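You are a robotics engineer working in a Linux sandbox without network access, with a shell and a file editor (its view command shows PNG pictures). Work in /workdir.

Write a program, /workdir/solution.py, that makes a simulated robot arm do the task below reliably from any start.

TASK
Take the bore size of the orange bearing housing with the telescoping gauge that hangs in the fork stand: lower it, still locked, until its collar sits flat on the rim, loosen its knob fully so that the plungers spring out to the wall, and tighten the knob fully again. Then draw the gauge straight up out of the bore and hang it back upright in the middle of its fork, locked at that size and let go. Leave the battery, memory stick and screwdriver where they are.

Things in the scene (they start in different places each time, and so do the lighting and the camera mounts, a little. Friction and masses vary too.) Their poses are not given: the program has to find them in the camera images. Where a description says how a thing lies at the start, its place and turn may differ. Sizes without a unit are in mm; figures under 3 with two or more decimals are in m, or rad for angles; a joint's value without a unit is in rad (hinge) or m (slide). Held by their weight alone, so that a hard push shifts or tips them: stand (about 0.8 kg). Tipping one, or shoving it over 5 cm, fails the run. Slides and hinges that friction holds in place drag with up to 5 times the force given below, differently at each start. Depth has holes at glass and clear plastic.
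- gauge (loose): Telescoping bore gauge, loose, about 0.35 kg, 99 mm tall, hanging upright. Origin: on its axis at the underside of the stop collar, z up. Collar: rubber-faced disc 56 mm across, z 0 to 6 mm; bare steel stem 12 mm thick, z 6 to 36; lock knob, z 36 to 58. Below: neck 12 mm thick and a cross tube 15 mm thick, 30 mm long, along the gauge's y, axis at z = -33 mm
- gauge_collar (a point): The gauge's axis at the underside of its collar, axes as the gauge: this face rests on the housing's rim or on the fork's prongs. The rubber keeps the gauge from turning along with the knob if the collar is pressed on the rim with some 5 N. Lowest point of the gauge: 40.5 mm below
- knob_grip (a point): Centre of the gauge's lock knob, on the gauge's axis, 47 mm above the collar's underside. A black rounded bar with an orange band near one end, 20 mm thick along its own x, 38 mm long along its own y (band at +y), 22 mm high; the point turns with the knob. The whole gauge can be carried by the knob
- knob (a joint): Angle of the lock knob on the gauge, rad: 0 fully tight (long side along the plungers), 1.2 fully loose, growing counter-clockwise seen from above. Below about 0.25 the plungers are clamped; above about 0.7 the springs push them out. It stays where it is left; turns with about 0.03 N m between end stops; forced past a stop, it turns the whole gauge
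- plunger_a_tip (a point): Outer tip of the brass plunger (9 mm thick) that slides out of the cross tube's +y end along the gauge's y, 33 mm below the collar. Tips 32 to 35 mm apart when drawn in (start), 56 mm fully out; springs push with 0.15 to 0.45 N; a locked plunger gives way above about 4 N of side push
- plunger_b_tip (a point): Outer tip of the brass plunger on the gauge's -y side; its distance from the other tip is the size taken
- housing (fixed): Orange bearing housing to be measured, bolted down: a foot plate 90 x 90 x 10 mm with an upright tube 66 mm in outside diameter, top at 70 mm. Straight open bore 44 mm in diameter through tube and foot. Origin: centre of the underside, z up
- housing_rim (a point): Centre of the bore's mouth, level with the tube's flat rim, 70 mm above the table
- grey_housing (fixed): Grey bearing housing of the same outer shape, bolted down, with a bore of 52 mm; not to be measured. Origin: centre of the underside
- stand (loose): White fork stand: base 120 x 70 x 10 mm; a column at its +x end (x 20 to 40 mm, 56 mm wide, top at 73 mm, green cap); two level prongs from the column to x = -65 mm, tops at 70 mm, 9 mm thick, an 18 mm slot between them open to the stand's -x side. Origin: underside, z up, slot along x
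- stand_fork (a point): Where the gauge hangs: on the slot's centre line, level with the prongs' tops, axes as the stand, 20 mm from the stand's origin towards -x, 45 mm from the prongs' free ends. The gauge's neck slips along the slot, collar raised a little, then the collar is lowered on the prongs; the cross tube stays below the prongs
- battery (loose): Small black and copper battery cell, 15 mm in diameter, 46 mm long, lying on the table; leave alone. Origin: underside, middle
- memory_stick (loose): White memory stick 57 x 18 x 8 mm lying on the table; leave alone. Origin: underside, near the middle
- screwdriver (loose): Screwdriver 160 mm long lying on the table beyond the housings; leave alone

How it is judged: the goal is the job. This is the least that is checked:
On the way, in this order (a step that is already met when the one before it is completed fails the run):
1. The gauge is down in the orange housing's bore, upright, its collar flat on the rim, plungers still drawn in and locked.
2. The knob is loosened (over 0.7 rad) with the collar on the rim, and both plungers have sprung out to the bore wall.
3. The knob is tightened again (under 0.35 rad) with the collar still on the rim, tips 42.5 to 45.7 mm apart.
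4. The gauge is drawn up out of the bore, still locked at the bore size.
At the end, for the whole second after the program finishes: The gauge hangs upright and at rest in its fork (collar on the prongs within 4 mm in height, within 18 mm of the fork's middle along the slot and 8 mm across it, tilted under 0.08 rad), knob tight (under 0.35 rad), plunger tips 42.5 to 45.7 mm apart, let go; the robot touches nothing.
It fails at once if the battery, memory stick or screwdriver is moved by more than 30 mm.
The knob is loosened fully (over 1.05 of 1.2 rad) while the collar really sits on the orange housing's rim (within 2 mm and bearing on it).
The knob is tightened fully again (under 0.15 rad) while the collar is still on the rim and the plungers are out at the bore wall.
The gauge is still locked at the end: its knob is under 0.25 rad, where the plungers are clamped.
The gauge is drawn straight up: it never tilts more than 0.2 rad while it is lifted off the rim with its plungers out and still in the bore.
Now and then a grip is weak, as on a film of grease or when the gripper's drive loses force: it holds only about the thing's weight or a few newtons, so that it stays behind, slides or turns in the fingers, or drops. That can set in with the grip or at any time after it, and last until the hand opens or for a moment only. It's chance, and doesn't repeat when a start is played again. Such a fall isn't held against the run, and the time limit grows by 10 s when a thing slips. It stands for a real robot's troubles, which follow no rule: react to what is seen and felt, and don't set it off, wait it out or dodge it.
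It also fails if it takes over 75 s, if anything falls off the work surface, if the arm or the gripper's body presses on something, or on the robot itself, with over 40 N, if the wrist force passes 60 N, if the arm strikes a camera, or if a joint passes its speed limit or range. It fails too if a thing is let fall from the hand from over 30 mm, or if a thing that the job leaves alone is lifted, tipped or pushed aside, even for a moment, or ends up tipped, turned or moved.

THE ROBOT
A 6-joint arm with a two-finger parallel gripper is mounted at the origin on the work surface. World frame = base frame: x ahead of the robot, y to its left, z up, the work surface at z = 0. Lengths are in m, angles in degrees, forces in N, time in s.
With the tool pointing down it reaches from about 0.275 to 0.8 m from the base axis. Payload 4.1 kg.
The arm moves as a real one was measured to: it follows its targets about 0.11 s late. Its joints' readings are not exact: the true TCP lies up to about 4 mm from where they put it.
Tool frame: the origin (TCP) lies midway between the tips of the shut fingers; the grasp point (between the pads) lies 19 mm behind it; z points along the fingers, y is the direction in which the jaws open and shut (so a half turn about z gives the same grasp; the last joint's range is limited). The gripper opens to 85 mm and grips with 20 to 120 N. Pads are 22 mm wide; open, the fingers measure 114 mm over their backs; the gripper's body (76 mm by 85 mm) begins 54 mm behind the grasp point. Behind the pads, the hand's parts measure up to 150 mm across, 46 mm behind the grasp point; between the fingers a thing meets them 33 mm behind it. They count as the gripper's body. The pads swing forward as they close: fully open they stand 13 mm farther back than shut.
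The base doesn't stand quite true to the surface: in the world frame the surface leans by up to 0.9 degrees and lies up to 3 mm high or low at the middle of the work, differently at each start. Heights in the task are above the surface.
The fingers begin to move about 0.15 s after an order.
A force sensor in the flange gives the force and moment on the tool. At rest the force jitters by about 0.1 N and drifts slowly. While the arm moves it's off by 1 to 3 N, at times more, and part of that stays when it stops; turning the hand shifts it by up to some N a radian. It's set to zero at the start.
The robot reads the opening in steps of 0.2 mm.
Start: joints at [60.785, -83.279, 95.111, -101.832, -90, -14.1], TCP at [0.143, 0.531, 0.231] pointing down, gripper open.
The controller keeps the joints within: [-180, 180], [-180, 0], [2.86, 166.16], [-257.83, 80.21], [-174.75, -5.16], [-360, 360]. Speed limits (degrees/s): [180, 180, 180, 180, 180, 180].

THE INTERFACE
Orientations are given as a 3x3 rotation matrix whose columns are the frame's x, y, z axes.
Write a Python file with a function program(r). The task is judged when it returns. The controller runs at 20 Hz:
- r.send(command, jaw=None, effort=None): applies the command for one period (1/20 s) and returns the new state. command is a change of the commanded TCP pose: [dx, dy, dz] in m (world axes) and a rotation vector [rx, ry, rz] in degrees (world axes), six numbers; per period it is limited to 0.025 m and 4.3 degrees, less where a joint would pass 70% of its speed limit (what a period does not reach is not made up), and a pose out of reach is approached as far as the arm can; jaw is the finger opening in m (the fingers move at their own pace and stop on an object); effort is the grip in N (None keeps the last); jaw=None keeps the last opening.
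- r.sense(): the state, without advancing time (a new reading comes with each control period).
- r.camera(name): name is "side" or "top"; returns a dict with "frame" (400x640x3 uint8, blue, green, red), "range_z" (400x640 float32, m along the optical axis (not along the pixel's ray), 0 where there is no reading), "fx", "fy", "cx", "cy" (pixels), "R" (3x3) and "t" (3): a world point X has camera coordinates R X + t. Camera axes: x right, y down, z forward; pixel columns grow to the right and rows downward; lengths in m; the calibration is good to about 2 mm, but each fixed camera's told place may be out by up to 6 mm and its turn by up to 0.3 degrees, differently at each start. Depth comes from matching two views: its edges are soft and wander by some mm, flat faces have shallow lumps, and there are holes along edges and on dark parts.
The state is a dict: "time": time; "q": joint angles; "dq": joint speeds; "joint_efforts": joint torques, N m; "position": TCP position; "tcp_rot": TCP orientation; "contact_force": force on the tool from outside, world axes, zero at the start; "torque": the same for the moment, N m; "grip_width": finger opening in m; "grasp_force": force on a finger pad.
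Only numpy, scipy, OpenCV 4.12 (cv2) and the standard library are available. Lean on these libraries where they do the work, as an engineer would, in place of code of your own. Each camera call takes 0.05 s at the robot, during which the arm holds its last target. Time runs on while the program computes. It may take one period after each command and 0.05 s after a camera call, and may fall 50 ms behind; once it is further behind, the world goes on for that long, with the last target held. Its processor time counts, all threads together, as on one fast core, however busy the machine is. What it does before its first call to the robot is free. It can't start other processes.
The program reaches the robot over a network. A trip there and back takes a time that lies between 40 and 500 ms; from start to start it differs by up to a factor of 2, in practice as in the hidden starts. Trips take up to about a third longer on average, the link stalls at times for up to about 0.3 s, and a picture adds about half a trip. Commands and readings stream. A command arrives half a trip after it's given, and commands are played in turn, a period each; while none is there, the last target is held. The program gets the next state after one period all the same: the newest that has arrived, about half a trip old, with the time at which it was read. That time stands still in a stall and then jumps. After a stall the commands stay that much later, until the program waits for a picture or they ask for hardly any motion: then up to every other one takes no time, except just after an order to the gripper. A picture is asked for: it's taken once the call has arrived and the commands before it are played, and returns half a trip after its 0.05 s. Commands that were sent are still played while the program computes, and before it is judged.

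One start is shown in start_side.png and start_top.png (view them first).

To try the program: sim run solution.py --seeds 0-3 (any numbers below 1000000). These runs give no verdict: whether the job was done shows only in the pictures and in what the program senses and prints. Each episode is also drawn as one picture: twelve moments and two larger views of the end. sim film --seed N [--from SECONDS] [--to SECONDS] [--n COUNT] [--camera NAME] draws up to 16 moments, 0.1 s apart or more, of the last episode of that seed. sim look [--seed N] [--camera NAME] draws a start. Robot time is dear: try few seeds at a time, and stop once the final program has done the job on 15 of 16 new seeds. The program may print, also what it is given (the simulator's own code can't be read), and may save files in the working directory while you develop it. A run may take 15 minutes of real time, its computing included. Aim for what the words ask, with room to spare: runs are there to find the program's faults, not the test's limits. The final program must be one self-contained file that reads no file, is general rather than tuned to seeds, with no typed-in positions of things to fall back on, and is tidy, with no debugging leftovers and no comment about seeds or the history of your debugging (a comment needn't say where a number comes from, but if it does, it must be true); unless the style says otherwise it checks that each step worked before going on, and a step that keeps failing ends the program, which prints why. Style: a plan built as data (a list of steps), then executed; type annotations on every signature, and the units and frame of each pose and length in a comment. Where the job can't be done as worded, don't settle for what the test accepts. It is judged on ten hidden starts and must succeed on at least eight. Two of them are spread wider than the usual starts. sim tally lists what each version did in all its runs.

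View /workdir/start_side.png

View /workdir/start_top.png

```bash
cd /workdir; ls -la; sim --help; sim run --help; sim look --help; sim film --help; nproc; python3 -c "import cv2,scipy,numpy,sys;print(cv2.__version__,scipy.__version__,numpy.__version__,sys.version)"
```

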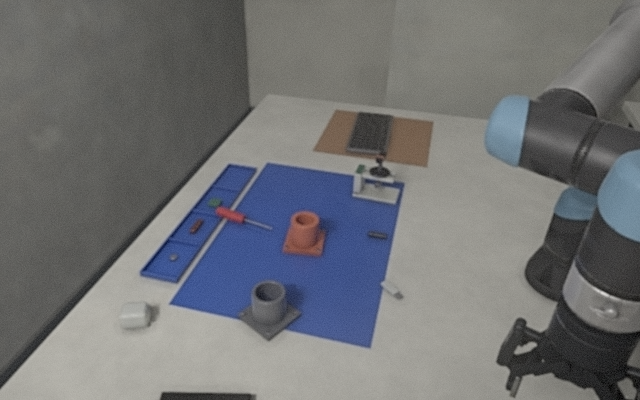

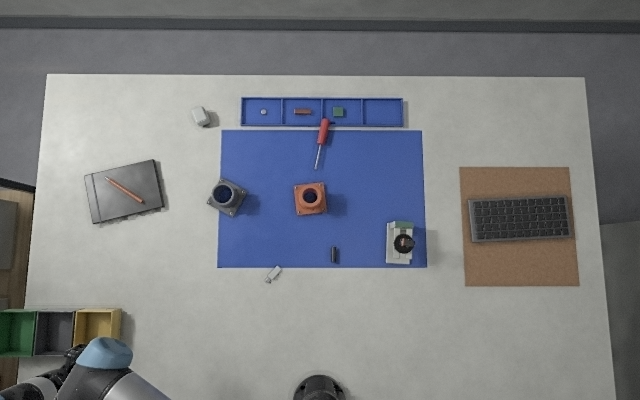

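```text
total 664
drwxr-xr-x  3 agent agent   4096 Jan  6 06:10 .
drwxr-xr-x 23 root  root    4096 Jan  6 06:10 ..
drwxr-xr-x  2 agent agent   4096 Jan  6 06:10 pics
-rw-r--r--  1 agent agent 364617 Jan  1  1970 start_side.png
-rw-r--r--  1 agent agent 296034 Jan  1  1970 start_top.png
usage: sim [-h] {run,look,film,tally} ...

positional arguments:
  {run,look,film,tally}

options:
  -h, --help            show this help message and exit
usage: sim run [-h] [--seeds SEEDS] [--film] program

positional arguments:
  program

options:
  -h, --help     show this help message and exit
  --seeds SEEDS
  --film
usage: sim look [-h] [--seed SEED] [--camera CAMERA]

options:
  -h, --help       show this help message and exit
  --seed SEED
  --camera CAMERA
usage: sim film [-h] [--seed SEED] [--from START] [--to STOP] [--n N]
                [--camera CAMERA]

options:
  -h, --help       show this help message and exit
  --seed SEED
  --from START
  --to STOP
  --n N
  --camera CAMERA
4
4.12.0 1.16.1 2.3.5 3.13.15 (main, Aug  5 2026, 12:25:43) [GCC 15.3.0]
```

```bash
cd /workdir; mkdir -p data; cat > grab.py <<'E'
import numpy as np, pickle, time, os
def program(r):
    s=r.sense()
    out={'s':s,'side':[],'top':[]}
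    for i in range(3):
        for c in ('side','top'):
            out[c].append(r.camera(c)); print(c, r.sense()['time'])
    n=len(os.listdir('data'))
    pickle.dump(out,open(f'data/g{time.time_ns()}.pkl','wb'))
    print(s)
    for c in ('side','top'):
        print({k:v for k,v in out[c][0].items() if k not in('frame','range_z')})
E
time sim run grab.py --seeds 0-3; ls data pics
```

```text
seed 0: ran (2.4 s)
  peaks (forces smoothed over 0.04 s; joint_speed as a share of its limit): {'wrist_N': 0.03, 'joint_speed': 0.0}
  printed:
    side 0.1417
    top 0.325
    side 0.5083
    top 0.6917
    side 0.875
    top 1.0583
    {'time': 0.0, 'q': array([  60.7834882 ,  -83.28010307,   95.11420256, -101.83155975,
            -90.00021046,  -14.10438745]), 'dq': array([ 0.01852108, -0.01554878, -0.04829097, -0.02071344, -0.05032376,
           -0.01532462]), 'joint_efforts': array([-4.10002707e-03, -2.84385124e+01, -2.26142015e+01, -2.51458441e+00,
           -6.16835676e-03,  4.91628749e-03]), 'position': array([0.1434007 , 0.53093735, 0.23128504]), 'tcp_rot': array([[ 2.60708806e-01,  9.65417484e-01, -1.84304999e-05],
           [ 9.65417483e-01, -2.60708806e-01, -4.04805367e-05],
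           [-4.38856115e-05, -7.23949441e-06, -9.99999999e-01]]), 'contact_force': array([0., 0., 0.]), 'torque': array([-7.67073067e-05, -1.07929631e-03,  6.52877564e-04]), 'grasp_force': 0.0, 'grip_width': 0.085314}
    {'fx': 496.0240958169001, 'fy': 496.0240958169001, 'cx': 310.03976962054804, 'cy': 202.81050414341496, 'R': array([[-0.97345485, -0.22837499,  0.01518269],
           [-0.14064147,  0.54451646, -0.82687472],
           [ 0.18057028, -0.80706052, -0.56218119]]), 't': array([0.54465675, 0.15225331, 1.10303748])}
    {'fx': 409.3950151743012, 'fy': 409.3950151743012, 'cx': 315.61929108367195, 'cy': 198.628925019899, 'R': array([[-0.00732707, -0.99995256, -0.00641816],
           [-0.99061845,  0.00813424, -0.13641451],
           [ 0.13646024,  0.00535842, -0.99063106]]), 't': array([0.00978117, 0.56611061, 1.16110268])}
seed 1: ran (2.38 s)
  peaks (forces smoothed over 0.04 s; joint_speed as a share of its limit): {'wrist_N': 0.02, 'joint_speed': 0.0}
  printed:
    side 0.1417
    top 0.3167
    side 0.5
    top 0.675
    side 0.8583
    top 1.0417
    {'time': 0.0, 'q': array([  60.78555085,  -83.27872797,   95.11145236, -101.83293484,
            -89.99952291,  -14.09957461]), 'dq': array([ 0.00289076,  0.01492422, -0.03770442, -0.00207974,  0.0451878 ,
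            0.04717507]), 'joint_efforts': array([-4.00478439e-01, -2.79112433e+01, -2.26906881e+01, -2.53568543e+00,
           -2.65476040e-03,  1.13713488e-02]), 'position': array([0.14339102, 0.5309661 , 0.23129786]), 'tcp_rot': array([[ 2.60755146e-01,  9.65404969e-01, -5.47480127e-06],
           [ 9.65404969e-01, -2.60755146e-01,  7.27011004e-06],
           [ 5.59101776e-06, -7.18111895e-06, -1.00000000e+00]]), 'contact_force': array([0., 0., 0.]), 'torque': array([0.01250966, 0.00833929, 0.00471378]), 'grasp_force': 0.0, 'grip_width': 0.085314}
    {'fx': 496.0240958169001, 'fy': 496.0240958169001, 'cx': 310.03976962054804, 'cy': 202.81050414341496, 'R': array([[-0.97952419, -0.20124716, -0.00565162],
           [-0.10884906,  0.5529955 , -0.8260435 ],
           [ 0.16936423, -0.80851442, -0.56357803]]), 't': array([0.54958746, 0.12639987, 1.12807107])}
    {'fx': 409.3950151743012, 'fy': 409.3950151743012, 'cx': 315.61929108367195, 'cy': 198.628925019899, 'R': array([[-2.00233605e-02, -9.99796204e-01, -2.57205775e-03],
           [-9.90870717e-01,  2.01875194e-02, -1.33295481e-01],
           [ 1.33320240e-01, -1.20446763e-04, -9.91073004e-01]]), 't': array([0.03201733, 0.56235052, 1.18332682])}
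seed 2: ran (2.21 s)
  peaks (forces smoothed over 0.04 s; joint_speed as a share of its limit): {'wrist_N': 0.02, 'joint_speed': 0.0}
  printed:
    side 0.1167
    top 0.2667
    side 0.4167
    top 0.5667
    side 0.7167
    top 0.875
    {'time': 0.0, 'q': array([  60.7876135 ,  -83.27872797,   95.11282746, -101.83155975,
            -90.00158556,  -14.09819951]), 'dq': array([-0.01871831, -0.03275141, -0.00540047,  0.0558479 ,  0.00398416,
           -0.01533375]), 'joint_efforts': array([ 9.03519244e-02, -2.85890204e+01, -2.25956186e+01, -2.50969482e+00,
           -2.55904958e-03, -8.74133776e-03]), 'position': array([0.14337315, 0.53095332, 0.23128385]), 'tcp_rot': array([[ 2.60743561e-01,  9.65408098e-01,  2.52001291e-06],
           [ 9.65408097e-01, -2.60743560e-01, -5.21950243e-05],
           [-4.97324220e-05,  1.60423573e-05, -9.99999999e-01]]), 'contact_force': array([0., 0., 0.]), 'torque': array([-0.00019204,  0.00181738,  0.00137047]), 'grasp_force': 0.0, 'grip_width': 0.085314}
    {'fx': 496.0240958169001, 'fy': 496.0240958169001, 'cx': 310.03976962054804, 'cy': 202.81050414341496, 'R': array([[-0.97257556, -0.23257777, -0.00208981],
           [-0.13180313,  0.55852263, -0.8189508 ],
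           [ 0.19163696, -0.79621609, -0.57385993]]), 't': array([0.55869588, 0.14840382, 1.13165879])}
    {'fx': 409.3950151743012, 'fy': 409.3950151743012, 'cx': 315.61929108367195, 'cy': 198.628925019899, 'R': array([[ 0.0144336 , -0.9997584 ,  0.0165775 ],
           [-0.98951339, -0.01666475, -0.14347658],
           [ 0.14371817, -0.01433278, -0.98951486]]), 't': array([-0.00268946,  0.56841191,  1.18118939])}
seed 3: ran (2.22 s)
  peaks (forces smoothed over 0.04 s; joint_speed as a share of its limit): {'wrist_N': 0.02, 'joint_speed': 0.0}
  printed:
    side 0.1167
    top 0.2667
    side 0.425
    top 0.575
    side 0.725
    top 0.8833
    {'time': 0.0, 'q': array([  60.7862384 ,  -83.27872797,   95.11076481, -101.83155975,
            -89.99746026,  -14.10026216]), 'dq': array([-0.01499374,  0.03270096,  0.02091465,  0.00713664, -0.0056295 ,
           -0.01355143]), 'joint_efforts': array([ 4.76562832e-01, -2.86328325e+01, -2.25923595e+01, -2.49455417e+00,
            2.53158628e-02, -1.68909544e-03]), 'position': array([0.14337493, 0.5309706 , 0.23130126]), 'tcp_rot': array([[ 2.60731976e-01,  9.65411226e-01, -4.27526957e-05],
           [ 9.65411227e-01, -2.60731976e-01,  1.43668809e-05],
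           [ 2.72295330e-06, -4.50198377e-05, -9.99999999e-01]]), 'contact_force': array([0., 0., 0.]), 'torque': array([-0.00984816,  0.00154249,  0.0075075 ]), 'grasp_force': 0.0, 'grip_width': 0.085314}
    {'fx': 496.0240958169001, 'fy': 496.0240958169001, 'cx': 310.03976962054804, 'cy': 202.81050414341496, 'R': array([[-0.97516949, -0.22135828, -0.00670701],
           [-0.11225704,  0.52018868, -0.84664166],
           [ 0.19090005, -0.8248662 , -0.53212115]]), 't': array([0.53005028, 0.1524289 , 1.11594211])}
    {'fx': 409.3950151743012, 'fy': 409.3950151743012, 'cx': 315.61929108367195, 'cy': 198.628925019899, 'R': array([[ 0.02343195, -0.99965911, -0.01151561],
           [-0.99178888, -0.02179584, -0.12601494],
           [ 0.12572099,  0.01437383, -0.9919615 ]]), 't': array([0.01974834, 0.54477889, 1.18825621])}
4 run
data:
g1799215871951746963.pkl
g1799215872201124032.pkl
g1799215872736766073.pkl
g1799215873006141450.pkl

pics:

real	0m26.615s
user	0m0.115s
sys	0m0.017s
```

```bash
cd /workdir; cat > viz.py <<'E'
import numpy as np, pickle, glob, cv2
def cloud(c):
    h,w=c['range_z'].shape
    u,v=np.meshgrid(np.arange(w),np.arange(h))
    z=c['range_z']
    P=np.stack([(u-c['cx'])/c['fx']*z,(v-c['cy'])/c['fy']*z,z],-1)
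    return (P-c['t'])@c['R']
def proj(c,X):
    p=np.asarray(X)@c['R'].T+c['t']; return np.stack([p[...,0]/p[...,2]*c['fx']+c['cx'],p[...,1]/p[...,2]*c['fy']+c['cy']],-1)
if __name__=='__main__':
  rows=[]
  for f in sorted(glob.glob('data/g*.pkl'))[:4]:
    d=pickle.load(open(f,'rb'))
    row=[]
    for cam in('top','side'):
        c=d[cam][0]; P=cloud(c)
        print(cam,-c['R'].T@c['t'])
        m=(c['frame'][...,1].astype(int)-c['frame'][...,2]>20)&(c['frame'][...,1].astype(int)-c['frame'][...,0]>8)&(P[...,2]>0.055)&(P[...,2]<0.09)&(P[...,0]>0.25)&(P[...,0]<0.7)&(abs(P[...,1])<0.4)
        g=np.median(P[m],0); print(g,m.sum())
        u,v=proj(c,g-[0.02,0,0.02]).astype(int)
        sl=np.s_[v-36:v+36,u-36:u+36]
        im=cv2.resize(c['frame'][sl],None,fx=5,fy=5,interpolation=cv2.INTER_NEAREST)
        z=cv2.applyColorMap(np.clip((P[...,2][sl]+0.01)/0.15*255,0,255).astype(np.uint8),cv2.COLORMAP_TURBO); z[c['range_z'][sl]==0]=0
        row+=[im,cv2.resize(z,None,fx=5,fy=5,interpolation=cv2.INTER_NEAREST)]
    rows.append(np.hstack(row))
  cv2.imwrite('v.png',np.vstack(rows))
E
python3 viz.py; ls pics
```

View /workdir/v.png

```text
top [0.39045415 0.01453573 1.24758211]
[ 0.54879237 -0.31050653  0.07201596] 44
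side [0.32096667 0.95854216 0.7264241 ]
[nan nan nan] 0
numpy/_core/fromnumeric.py:3860: RuntimeWarning: Mean of empty slice.
  return _methods._mean(a, axis=axis, dtype=dtype,
numpy/_core/_methods.py:136: RuntimeWarning: invalid value encountered in divide
  ret = um.true_divide(
/workdir/viz.py:20: RuntimeWarning: invalid value encountered in cast
  u,v=proj(c,g-[0.02,0,0.02]).astype(int)
/workdir/viz.py:21: RuntimeWarning: overflow encountered in scalar subtract
  sl=np.s_[v-36:v+36,u-36:u+36]
Traceback (most recent call last):
  File "/workdir/viz.py", line 22, in <module>
    im=cv2.resize(c['frame'][sl],None,fx=5,fy=5,interpolation=cv2.INTER_NEAREST)
cv2.error: OpenCV(4.12.0) /io/opencv/modules/imgproc/src/resize.cpp:4208: error: (-215:Assertion failed) !ssize.empty() in function 'resize'
```

```text
The path /workdir/v.png does not exist. Please provide a valid path.
```

```bash
cd /workdir; sed -i 's/g=np.median(P\[m\],0); print/g=np.median(P[m],0) if cam=="top" else g; print/' viz.py; python3 viz.py
```

View /workdir/v.png

```text
top [0.39045415 0.01453573 1.24758211]
[ 0.54879237 -0.31050653  0.07201596] 44
side [0.32096667 0.95854216 0.7264241 ]
[ 0.54879237 -0.31050653  0.07201596] 0
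top [0.39273163 0.02371336 1.25040283]
[nan nan nan] 0
numpy/_core/fromnumeric.py:3860: RuntimeWarning: Mean of empty slice.
  return _methods._mean(a, axis=axis, dtype=dtype,
numpy/_core/_methods.py:136: RuntimeWarning: invalid value encountered in divide
  ret = um.true_divide(
/workdir/viz.py:20: RuntimeWarning: invalid value encountered in cast
  u,v=proj(c,g-[0.02,0,0.02]).astype(int)
/workdir/viz.py:21: RuntimeWarning: overflow encountered in scalar subtract
  sl=np.s_[v-36:v+36,u-36:u+36]
Traceback (most recent call last):
  File "/workdir/viz.py", line 22, in <module>
    im=cv2.resize(c['frame'][sl],None,fx=5,fy=5,interpolation=cv2.INTER_NEAREST)
cv2.error: OpenCV(4.12.0) /io/opencv/modules/imgproc/src/resize.cpp:4208: error: (-215:Assertion failed) !ssize.empty() in function 'resize'
```

```text
The path /workdir/v.png does not exist. Please provide a valid path.
```

```bash
cd /workdir; python3 - <<'E'
import re
s=open('viz.py').read()
a=s.index("        m=(c"); b=s.index("        g=np.median")
s=s[:a]+"        m=(P[...,2]>0.06)&(P[...,2]<0.14)&(P[...,0]>0.25)&(P[...,0]<0.7)&(abs(P[...,1])<0.45)&(c['range_z']>0)&(c['frame'].min(-1)>150)\n"+s[b:]
s=s.replace("g-[0.02,0,0.02]","g-[0,0,0.01]")
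open('viz.py','w').write(s)
E
python3 viz.py
```

View /workdir/v.png

```text
top [0.39045415 0.01453573 1.24758211]
[ 0.52072723 -0.29346821  0.06698331] 142
side [0.32096667 0.95854216 0.7264241 ]
[ 0.52072723 -0.29346821  0.06698331] 100
top [0.39273163 0.02371336 1.25040283]
[ 0.47323133 -0.213306    0.06616534] 83
side [0.3460664  0.94809828 0.77211663]
[ 0.47323133 -0.213306    0.06616534] 26
top [0.40009635 0.02080087 1.2478044 ]
[ 0.62641578 -0.28198941  0.06413694] 79
side [0.36103782 0.95276608 0.74327392]
[ 0.62641578 -0.28198941  0.06413694] 36
top [ 4.02426930e-01 -1.04585166e-03  1.22751285e+00]
[ 0.50585817 -0.1505254   0.06900126] 159
side [0.35243611 0.93169956 0.73773198]
[ 0.50585817 -0.1505254   0.06900126] 64
```

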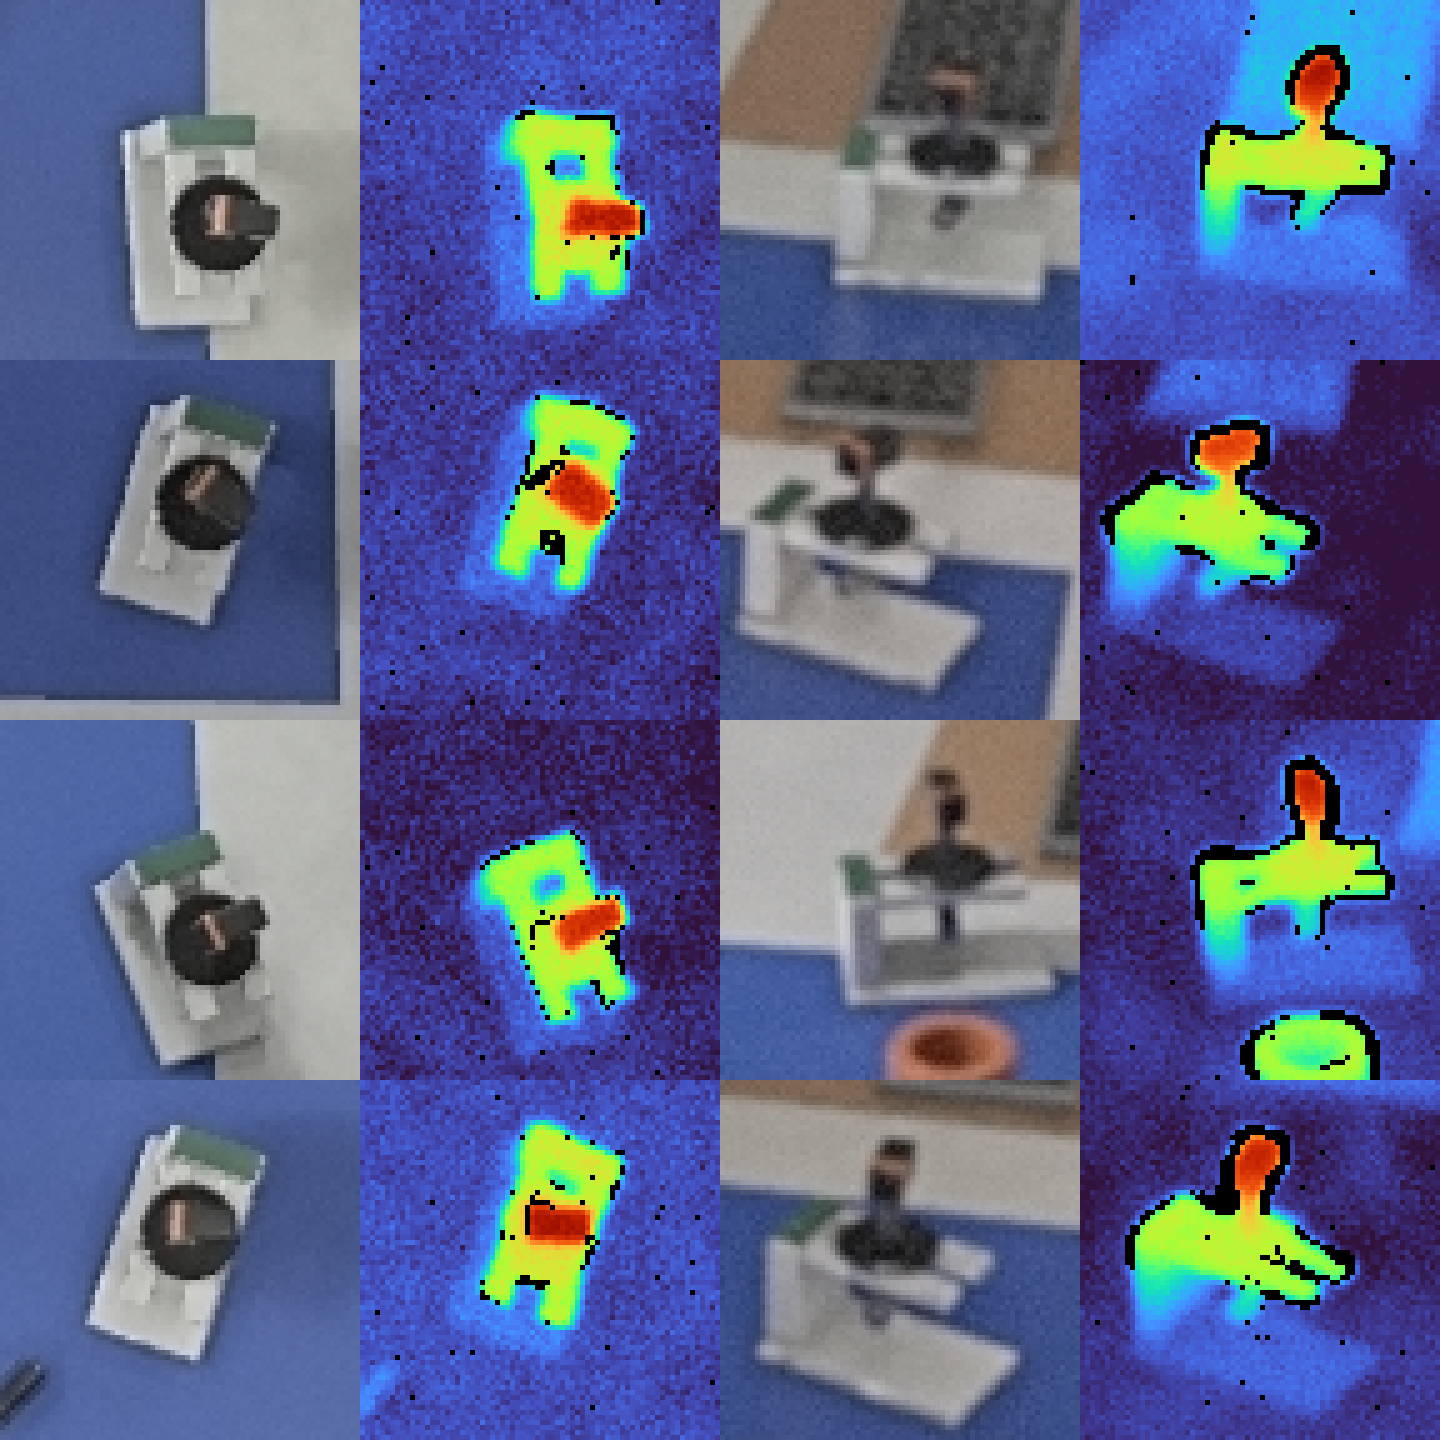

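```bash
cd /workdir; cat > grab.py <<'E'
import pickle, time
def program(r):
    out={'s':r.sense(),'side':[],'top':[]}
    for i in range(2):
        for c in ('side','top'):
            out[c].append(r.camera(c))
    pickle.dump(out,open(f'data/g{time.time_ns()}.pkl','wb'))
E
sim run grab.py --seeds 4-15 | grep -c ran
cat > v2.py <<'E'
from viz import *
fs=sorted(glob.glob('data/g*.pkl'))
ims=[cv2.resize(pickle.load(open(f,'rb'))['top'][0]['frame'][90:320,150:490],None,fx=1.3,fy=1.3,interpolation=cv2.INTER_CUBIC) for f in fs]
cv2.imwrite('v.png',np.vstack([np.hstack(ims[i:i+4]) for i in range(0,16,4)]))
E
python3 v2.py
```

View /workdir/v.png

```text
12
```

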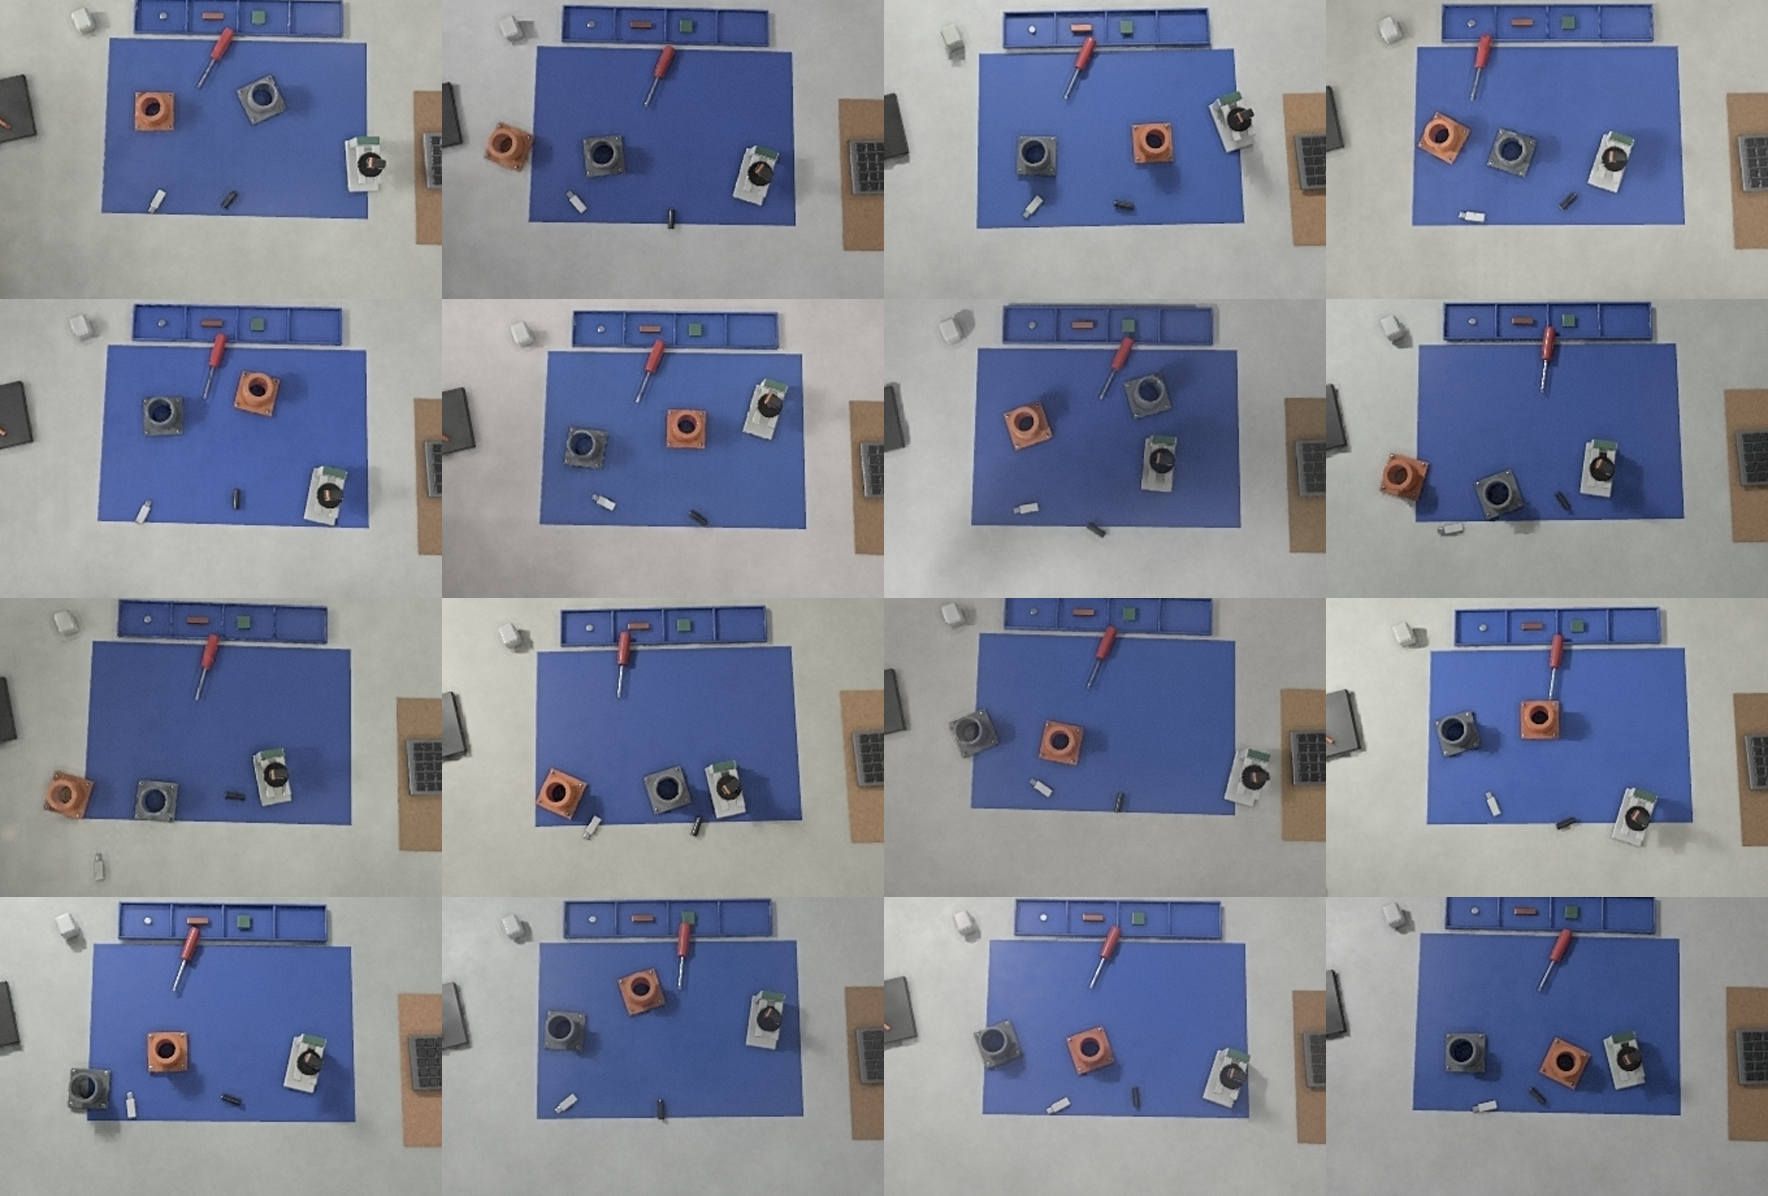

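```bash
cd /workdir; cat > vis.py <<'E'
from __future__ import annotations
from dataclasses import dataclass
from typing import Any, Callable
import cv2, numpy as np
from scipy import ndimage
from scipy.optimize import least_squares
from scipy.spatial.transform import Rotation
Array=np.ndarray
def turn(a): return Rotation.from_rotvec([0,0,a]).as_matrix()
class View:
    def __init__(s,shots):
        c=shots[0]
        s.image=np.mean([x['frame'] for x in shots],0).astype(np.float32)
        z=np.array([x['range_z'] for x in shots]); n=(z>0).sum(0)
        z=np.where(n>0,z.sum(0)/np.maximum(n,1),np.nan)
        s.K=np.array([[c['fx'],0,c['cx']],[0,c['fy'],c['cy']],[0,0,1]]); s.R=np.array(c['R']); s.t=np.array(c['t'])
        s.eye=-s.R.T@s.t
        v,u=np.indices(z.shape)
        s.cloud=(np.stack([(u-c['cx'])/c['fx']*z,(v-c['cy'])/c['fy']*z,z],-1)-s.t)@s.R
    def project(s,X):
        p=(X@s.R.T+s.t)@s.K.T
        return p[...,:2]/p[...,2:]
def fit_plane(v):
    P=v.cloud[::3,::3].reshape(-1,3)
    P=P[(P[:,0]>0.3)&(P[:,0]<0.75)&(abs(P[:,1])<0.36)&(abs(P[:,2])<0.035)]
    A=np.c_[P[:,:2],np.ones(len(P))]; k=np.ones(len(P),bool)
    for tol in(0.01,0.006,0.004,0.004):
        c=np.linalg.lstsq(A[k],P[k,2],rcond=None)[0]; k=abs(A@c-P[:,2])<tol
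    return c
def box(x0,x1,y0,y1): return np.array([[x0,y0],[x1,y0],[x1,y1],[x0,y1]])*1e-3
def disc(d,n=20):
    a=np.arange(n)*2*np.pi/n; return np.c_[np.cos(a),np.sin(a)]*d*0.5e-3*1.008
def prism(outline,z0,z1):
    n=len(outline); return np.array([np.c_[outline,np.full(n,z0*1e-3)],np.c_[outline,np.full(n,z1*1e-3)]])
def place(solids,R,p): return [s@R.T+p for s in solids]
STAND=[prism(box(-70,50,-35,35),0,10),prism(box(20,40,-28,28),10,70),prism(box(-65,20,-27,-9),61,70),prism(box(-65,20,9,27),61,70),prism(box(20,40,-28,28),70,73)]
def knob_outline(r=4):
    pts=[]
    for k,(sx,sy) in enumerate([(1,1),(-1,1),(-1,-1),(1,-1)]):
        for a in np.linspace(0,np.pi/2,3)+k*np.pi/2: pts.append([sx*(10-r)+r*np.cos(a),sy*(19-r)+r*np.sin(a)])
    return np.array(pts)*1e-3
GAUGE=[prism(disc(56),0,6),prism(disc(12,8),6,36),prism(knob_outline(),36,58),prism(box(-10,10,8,14),57.9,58)]
HOUSING=[prism(box(-45,45,-45,45),0,10),prism(disc(66),10,70)]
S=4
def paint(view,solids,win):
    u0,v0,w,h=win
    lab=np.zeros((h*S,w*S),np.uint8)
    for i,s in enumerate(solids):
        px=np.round((((view.project(s)-[u0,v0])+0.5)*S-0.5)*16).astype(np.int32)
        cv2.fillConvexPoly(lab,cv2.convexHull(px.reshape(-1,2)),2*i+1,8,4)
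        cv2.fillConvexPoly(lab,px[1],2*i+2,8,4)
    return lab
def fit(view,model,x0,steps,blur=0.7,dbg=None,margin=6,nfev=8):
    px=view.project(np.vstack([s.reshape(-1,3) for s in model(x0)]))
    lo=np.floor(px.min(0)).astype(int)-margin; hi=np.ceil(px.max(0)).astype(int)+margin
    w,h=hi-lo; win=(lo[0],lo[1],w,h)
    img=view.image[lo[1]:hi[1],lo[0]:hi[0]]
    sil=paint(view,model(x0),win)[S//2::S,S//2::S]>0
    d=ndimage.distance_transform_edt(~sil)
    idx=ndimage.distance_transform_edt(d<2.5,return_distances=False,return_indices=True)
    bg=cv2.GaussianBlur(img[idx[0],idx[1]],(0,0),0.8).reshape(-1,3)
    use=(d<3).ravel()
    K=2*len(model(x0))+1
    cell=(np.arange(h*S)[:,None]//S*w+np.arange(w*S)[None]//S)*K
    def res(x,show=False):
        lab=paint(view,model(x0+x*steps),win)
        A=np.bincount((cell+lab).ravel(),minlength=h*w*K).reshape(h,w,K).astype(np.float32)/S**2
        A=cv2.GaussianBlur(A,(0,0),blur).reshape(-1,K)
        b=img.reshape(-1,3)-A[:,:1]*bg; B=A[use,1:]
        col=np.linalg.solve(B.T@B+1e-2*np.eye(K-1),B.T@b[use])
        if show: return (A[:,1:]@col+A[:,:1]*bg).reshape(h,w,3)
        return (B@col-b[use]).ravel().astype(float)
    def jac(x): return np.stack([(res(x+e)-res(x-e))/2 for e in np.eye(len(x))],1)
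    r=least_squares(res,np.zeros(len(x0)),jac,loss='soft_l1',f_scale=12,max_nfev=nfev,x_scale=3)
    if dbg is not None: dbg.append((img,res(r.x,True)))
    return x0+r.x*steps,np.sqrt(np.mean(r.fun**2))
def coarse(v,pl):
    P=v.cloud; H=P[...,2]-(P[...,0]*pl[0]+P[...,1]*pl[1]+pl[2])
    area=(P[...,0]>0.25)&(P[...,0]<0.85)&(abs(P[...,1])<0.45)
    b,g,r=np.moveaxis(v.image,-1,0)
    def biggest(m):
        l,n=ndimage.label(m,np.ones((3,3))); return l==1+np.argmax(np.bincount(l.ravel())[1:])
    rim=biggest(area&(H>0.055)&(H<0.085)&(r>1.25*g)&(r>1.4*b))
    q=P[rim][:,:2]; rimc=least_squares(lambda c:np.linalg.norm(q-c,axis=1)-0.0275,q.mean(0)).x
    knob=biggest(area&(H>0.108)&(H<0.145)&(P[...,1]<0.2))
    q=P[knob][:,:2]; kc=q.mean(0); e=np.linalg.eigh(np.cov(q.T))[1][:,1]
    near=np.linalg.norm(P[...,:2]-kc,axis=-1)
    cap=biggest((near<0.085)&(H>0.05)&(H<0.09)&(g>1.12*r)&(g>1.03*b))
    cc=P[cap][:,:2].mean(0)
    return rimc,kc,np.arctan2(-e[0],e[1]),cc,H
E
cat > t1.py <<'E'
from vis import *
import pickle,glob,time
dbg=[]
for f in sorted(glob.glob('data/g*.pkl')):
    d=pickle.load(open(f,'rb')); t0=time.process_time()
    v=View(d['top']); sv=View(d['side']); pl=fit_plane(v); pl2=fit_plane(sv)
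    rim,kc,ky,cc,H=coarse(v,pl)
    on=lambda x,y,h,pl=pl: np.array([x,y,pl@[x,y,1]+h])
    sy=np.arctan2(*(cc-kc)[::-1]); ky=(ky-sy+np.pi/2)%np.pi-np.pi/2+sy
    m=lambda x: place(STAND,turn(x[2]),on(x[0],x[1],0))+place(GAUGE,turn(x[5]),on(x[3],x[4],0.07))
    x0=np.r_[cc-0.03*np.array([np.cos(sy),np.sin(sy)]),sy,kc,ky]
    st=np.array([1e-3,1e-3,0.02,1e-3,1e-3,0.06])
    x,_=fit(v,m,x0,st); x,e=fit(v,m,x,st,dbg=dbg)
    rel=turn(x[2])[:2,:2].T@(x[3:5]-x[:2])
    print(np.round(np.degrees(np.r_[pl[:2],pl2[:2]]),2),np.round(1e3*np.array([pl@[.55,0,1],pl2@[.55,0,1]]),1),'d',np.round((x-x0)*[1e3,1e3,57,1e3,1e3,57],1),'rel',np.round(rel*1e3,1),np.round(np.degrees([x[2],x[5]-x[2]]),1),round(e,1),round(time.process_time()-t0,2))
def tile(a):
    o=np.zeros((62,52,3),np.uint8); a=np.clip(a,0,255)[:62,:52]; o[:a.shape[0],:a.shape[1]]=a; return cv2.resize(o,None,fx=4,fy=4,interpolation=cv2.INTER_NEAREST)
T=[np.hstack([tile(a),tile(b)]) for a,b in dbg]
cv2.imwrite('v.png',np.vstack([np.hstack(T[i:i+4]) for i in range(0,16,4)]))
E
OMP_NUM_THREADS=1 python3 t1.py
```

View /workdir/v.png

```text
[ 0.94  0.03  1.04 -0.11] [0.9 3.9] d [-2.1  3.1  4.9  0.7  0.3 -2.3] rel [-22.1  -0.8] [ 3.5 -9.2] 22.4 0.64
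[0.39 0.63 0.54 0.69] [ 0.4 -5. ] d [-2.7 -1.5 -1.3 -0.9 -0.5  8. ] rel [-14.8   1.2] [-18.  -14.7] 20.8 0.55
[-0.7   0.22 -0.7  -0.17] [-2.2 -2. ] d [-1.1  1.5  5.4 -1.8 -1.3  0.4] rel [-19.6  -0.7] [18.1  5.7] 20.6 0.55
[-0.    0.54 -0.24  0.57] [ 3.7 -1.7] d [-1.3 -0.6 -0.5  0.8 -0.3  4.6] rel [-15.6   0.8] [-20.6  19.4] 22.3 0.54
[0.64 0.64 0.49 0.62] [0.1 3.1] d [ -2.9   0.6   0.7   0.6  -1.  -11.3] rel [-17.3  -0.6] [-11.8  18.8] 20.8 0.54
[-0.55 -0.15 -0.47 -0.12] [-2.2 -2.9] d [-5.3 -1.   0.6  0.8 -2.4  8.7] rel [-13.7   0.7] [-18.3  -4.1] 19.1 0.44
[-0.53 -0.13 -0.27  0.01] [5.5 7.1] d [-8.2 -0.2  3.3 -1.8 -2.4  0.7] rel [-5. -1.] [-5.  -7.8] 13.4 0.53
[0.07 0.75 0.11 0.81] [-7.5  1.1] d [-5.1 -0.5 -1.8 -1.8 -0.8 -1.6] rel [-16.7  -0.4] [ -9.8 -23.8] 20.1 0.42
[-0.21 -0.09 -0.36 -0.31] [2.4 3.8] d [-0.8  0.2 -1.4 -2.  -1.  -2.7] rel [-14.5  -1.3] [11.1 -3.1] 20.6 0.41
[-0.54 -0.37 -0.6  -0.08] [ -0. -10.] d [-6.9 -0.7  0.4  0.5  0.7 -2.2] rel [-9.1  0.1] [10.8 21. ] 19.5 0.41
[-0.57  0.56 -0.74  0.47] [-0.7 -1.5] d [-0.6  1.5  3.  -0.9 -1.6  1.4] rel [-19.6  -2.1] [-14.4  24.1] 13.4 0.35
[ 0.19 -0.33  0.38 -0.24] [4.8 0.6] d [-0.1  0.2 -0.7 -1.  -0.   1.9] rel [-20.6  -0.8] [-20.1 -11.7] 18.8 0.25
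[ 0.8  -0.25  0.63 -0.55] [-3.5  6.1] d [-3.4 -0.1 -1.9  0.2 -1.2  1.5] rel [-16.5  -0.8] [-14.9 -17.8] 22.6 0.43
[-0.24  0.23 -0.7   0.15] [7.5 1.8] d [-4.5 -0.  -0.7 -2.6  0.6  1.6] rel [-17.1   0.7] [-11.1 -15.4] 16.4 0.4
[0.01 0.76 0.01 0.57] [ 5.5 -1.5] d [-3.6  2.   0.2  0.8  0.2  6.8] rel [-13.5  -0.2] [-19.4  -1.2] 17.9 0.29
[ 0.49 -0.39  0.58 -0.48] [3.7 3.9] d [-4.5 -1.8 -1.  -1.3 -1.4  5. ] rel [-11.8  -0.6] [13.7 15.4] 18.1 0.31
```

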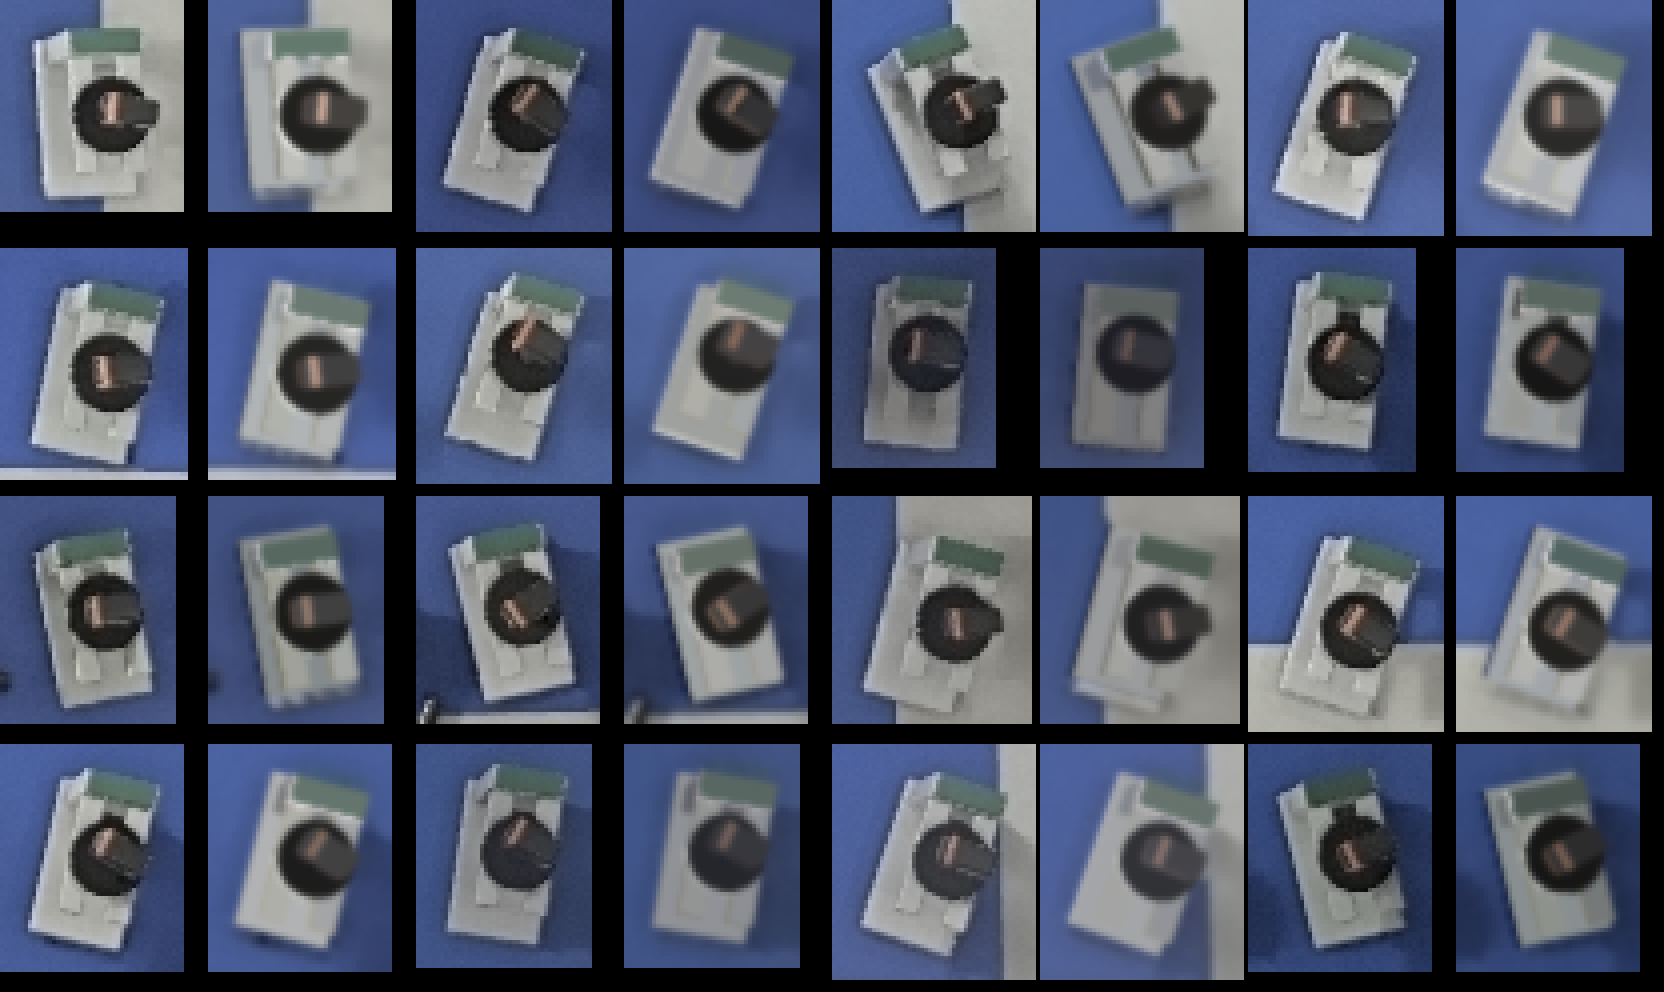

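```bash
cd /workdir; cat > t2.py <<'E'
from vis import *
import pickle,glob,time
dbg=[];out=[]
for f in sorted(glob.glob('data/g*.pkl')):
    d=pickle.load(open(f,'rb')); t0=time.process_time()
    v=View(d['top']); pl=fit_plane(v)
    rim,kc,ky,cc,H=coarse(v,pl)
    on=lambda x,y,h,pl=pl: np.array([x,y,pl@[x,y,1]+h])
    sy=np.arctan2(*(cc-kc)[::-1]); ky=(ky-sy+np.pi/2)%np.pi-np.pi/2+sy
    def m(x):
        b0,b1,pw,k0,k1,kw,cw=x[6:]
        ST=[prism(box(b0,b1,-35,35),0,10),prism(box(20,40,-28,28),10,70),prism(box(-65,20,-pw,-9),61,70),prism(box(-65,20,9,pw),61,70),prism(box(20,40,-cw,cw),70,73)]
        G=[prism(disc(56),0,6),prism(disc(12,8),6,36),prism(knob_outline(),36,58),prism(box(-kw,kw,k0,k1),57.9,58)]
        return place(ST,turn(x[2]),on(x[0],x[1],0))+place(G,turn(x[5]),on(x[3],x[4],0.07))
    x0=np.r_[cc-0.03*np.array([np.cos(sy),np.sin(sy)]),sy,kc,ky,-80,40,27,8,14,10,28]
    st=np.array([1e-3,1e-3,0.02,1e-3,1e-3,0.06,1,1,1,1,1,1,1])
    x,_=fit(v,m,x0,st,blur=0.6,nfev=15); x,e=fit(v,m,x,st,dbg=dbg,blur=0.4,nfev=15)
    rel=turn(x[2])[:2,:2].T@(x[3:5]-x[:2])
    print(np.round(x[6:],1),'rel',np.round(rel*1e3,1),np.round(np.degrees([x[2],x[5]-x[2],x[5]-ky]),1),round(e,1)); out.append(x[6:])
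print(np.median(out,0))
def tile(a):
    o=np.zeros((62,52,3),np.uint8); a=np.clip(a,0,255)[:62,:52]; o[:a.shape[0],:a.shape[1]]=a; return cv2.resize(o,None,fx=4,fy=4,interpolation=cv2.INTER_NEAREST)
T=[np.hstack([tile(a),tile(b)]) for a,b in dbg]
cv2.imwrite('v.png',np.vstack([np.hstack(T[i:i+4]) for i in range(0,16,4)]))
E
OMP_NUM_THREADS=1 python3 t2.py
```

View /workdir/v.png

```text
[-78.   40.8  25.9  11.   17.2  10.1  24.9] rel [-22.8  -1.6] [ 3.2 -8.3 -1.6] 15.7
[-79.5  39.9  27.   11.4  15.3  10.4  24.8] rel [-18.5  -1.6] [-17.  -17.5   6.3] 13.3
[-78.2  39.9  25.2   9.8  14.1  10.6  25.4] rel [-20.7  -0.7] [18.2  1.7 -3.5] 18.1
[-80.3  38.8  24.8  10.5  16.   10.4  24. ] rel [-16.9  -0.7] [-20.   16.9   2.6] 15.0
[-78.2  39.9  27.1  11.1  16.6  10.4  24.1] rel [-20.6  -1.3] [-11.4  20.6  -9.2] 15.8
[-82.1  38.   26.2  12.7  17.3  15.1  24.5] rel [-19.7  -1.4] [-17.2 -12.    2. ] 13.5
[-79.7  38.6  26.6  12.4  16.1  10.3  24.2] rel [-14.8  -1. ] [-5.1 -2.9  5.6] 10.5
[-77.3  41.6  27.6  11.8  17.2   9.6  26.3] rel [-21.5  -2.7] [ -9.2 -21.5   1.4] 17.5
[-78.4  38.9  26.8  12.1  16.3  10.6  24.5] rel [-16.2  -1.7] [11.4 -2.6 -1.8] 14.4
[-78.7  39.8  26.2  12.1  16.1   9.8  24.7] rel [-17.  -0.] [11.1 19.3 -3.7] 14.3
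[-80.3  37.5  26.2  11.1  16.6  10.4  24.5] rel [-19.2  -2.4] [-14.4  21.6  -1.1] 11.3
[-74.6  37.7  26.1  12.1  17.   10.1  25.4] rel [-21.8  -0.9] [-19.9 -11.4   2.5] 14.7
[-77.5  41.5  26.5  12.6  17.5   9.7  24.7] rel [-20.2  -2.4] [-13.3 -13.4   7.5] 15.4
[-78.7  39.4  26.2  11.9  16.2   9.7  23.6] rel [-22.4  -0.4] [ -9.8 -22.2  -3.9] 10.9
[-78.5  38.9  26.4  12.1  16.3   9.4  25.8] rel [-18.5  -3.3] [-18.7  -1.2   7.7] 12.7
[-77.6  40.2  26.2  12.   16.6  10.1  25. ] rel [-18.4  -1. ] [14.5 10.7  1.1] 14.2
[-78.43392552  39.56545714  26.23440061  11.97210657  16.47074932
  10.21691296  24.72576628]
```

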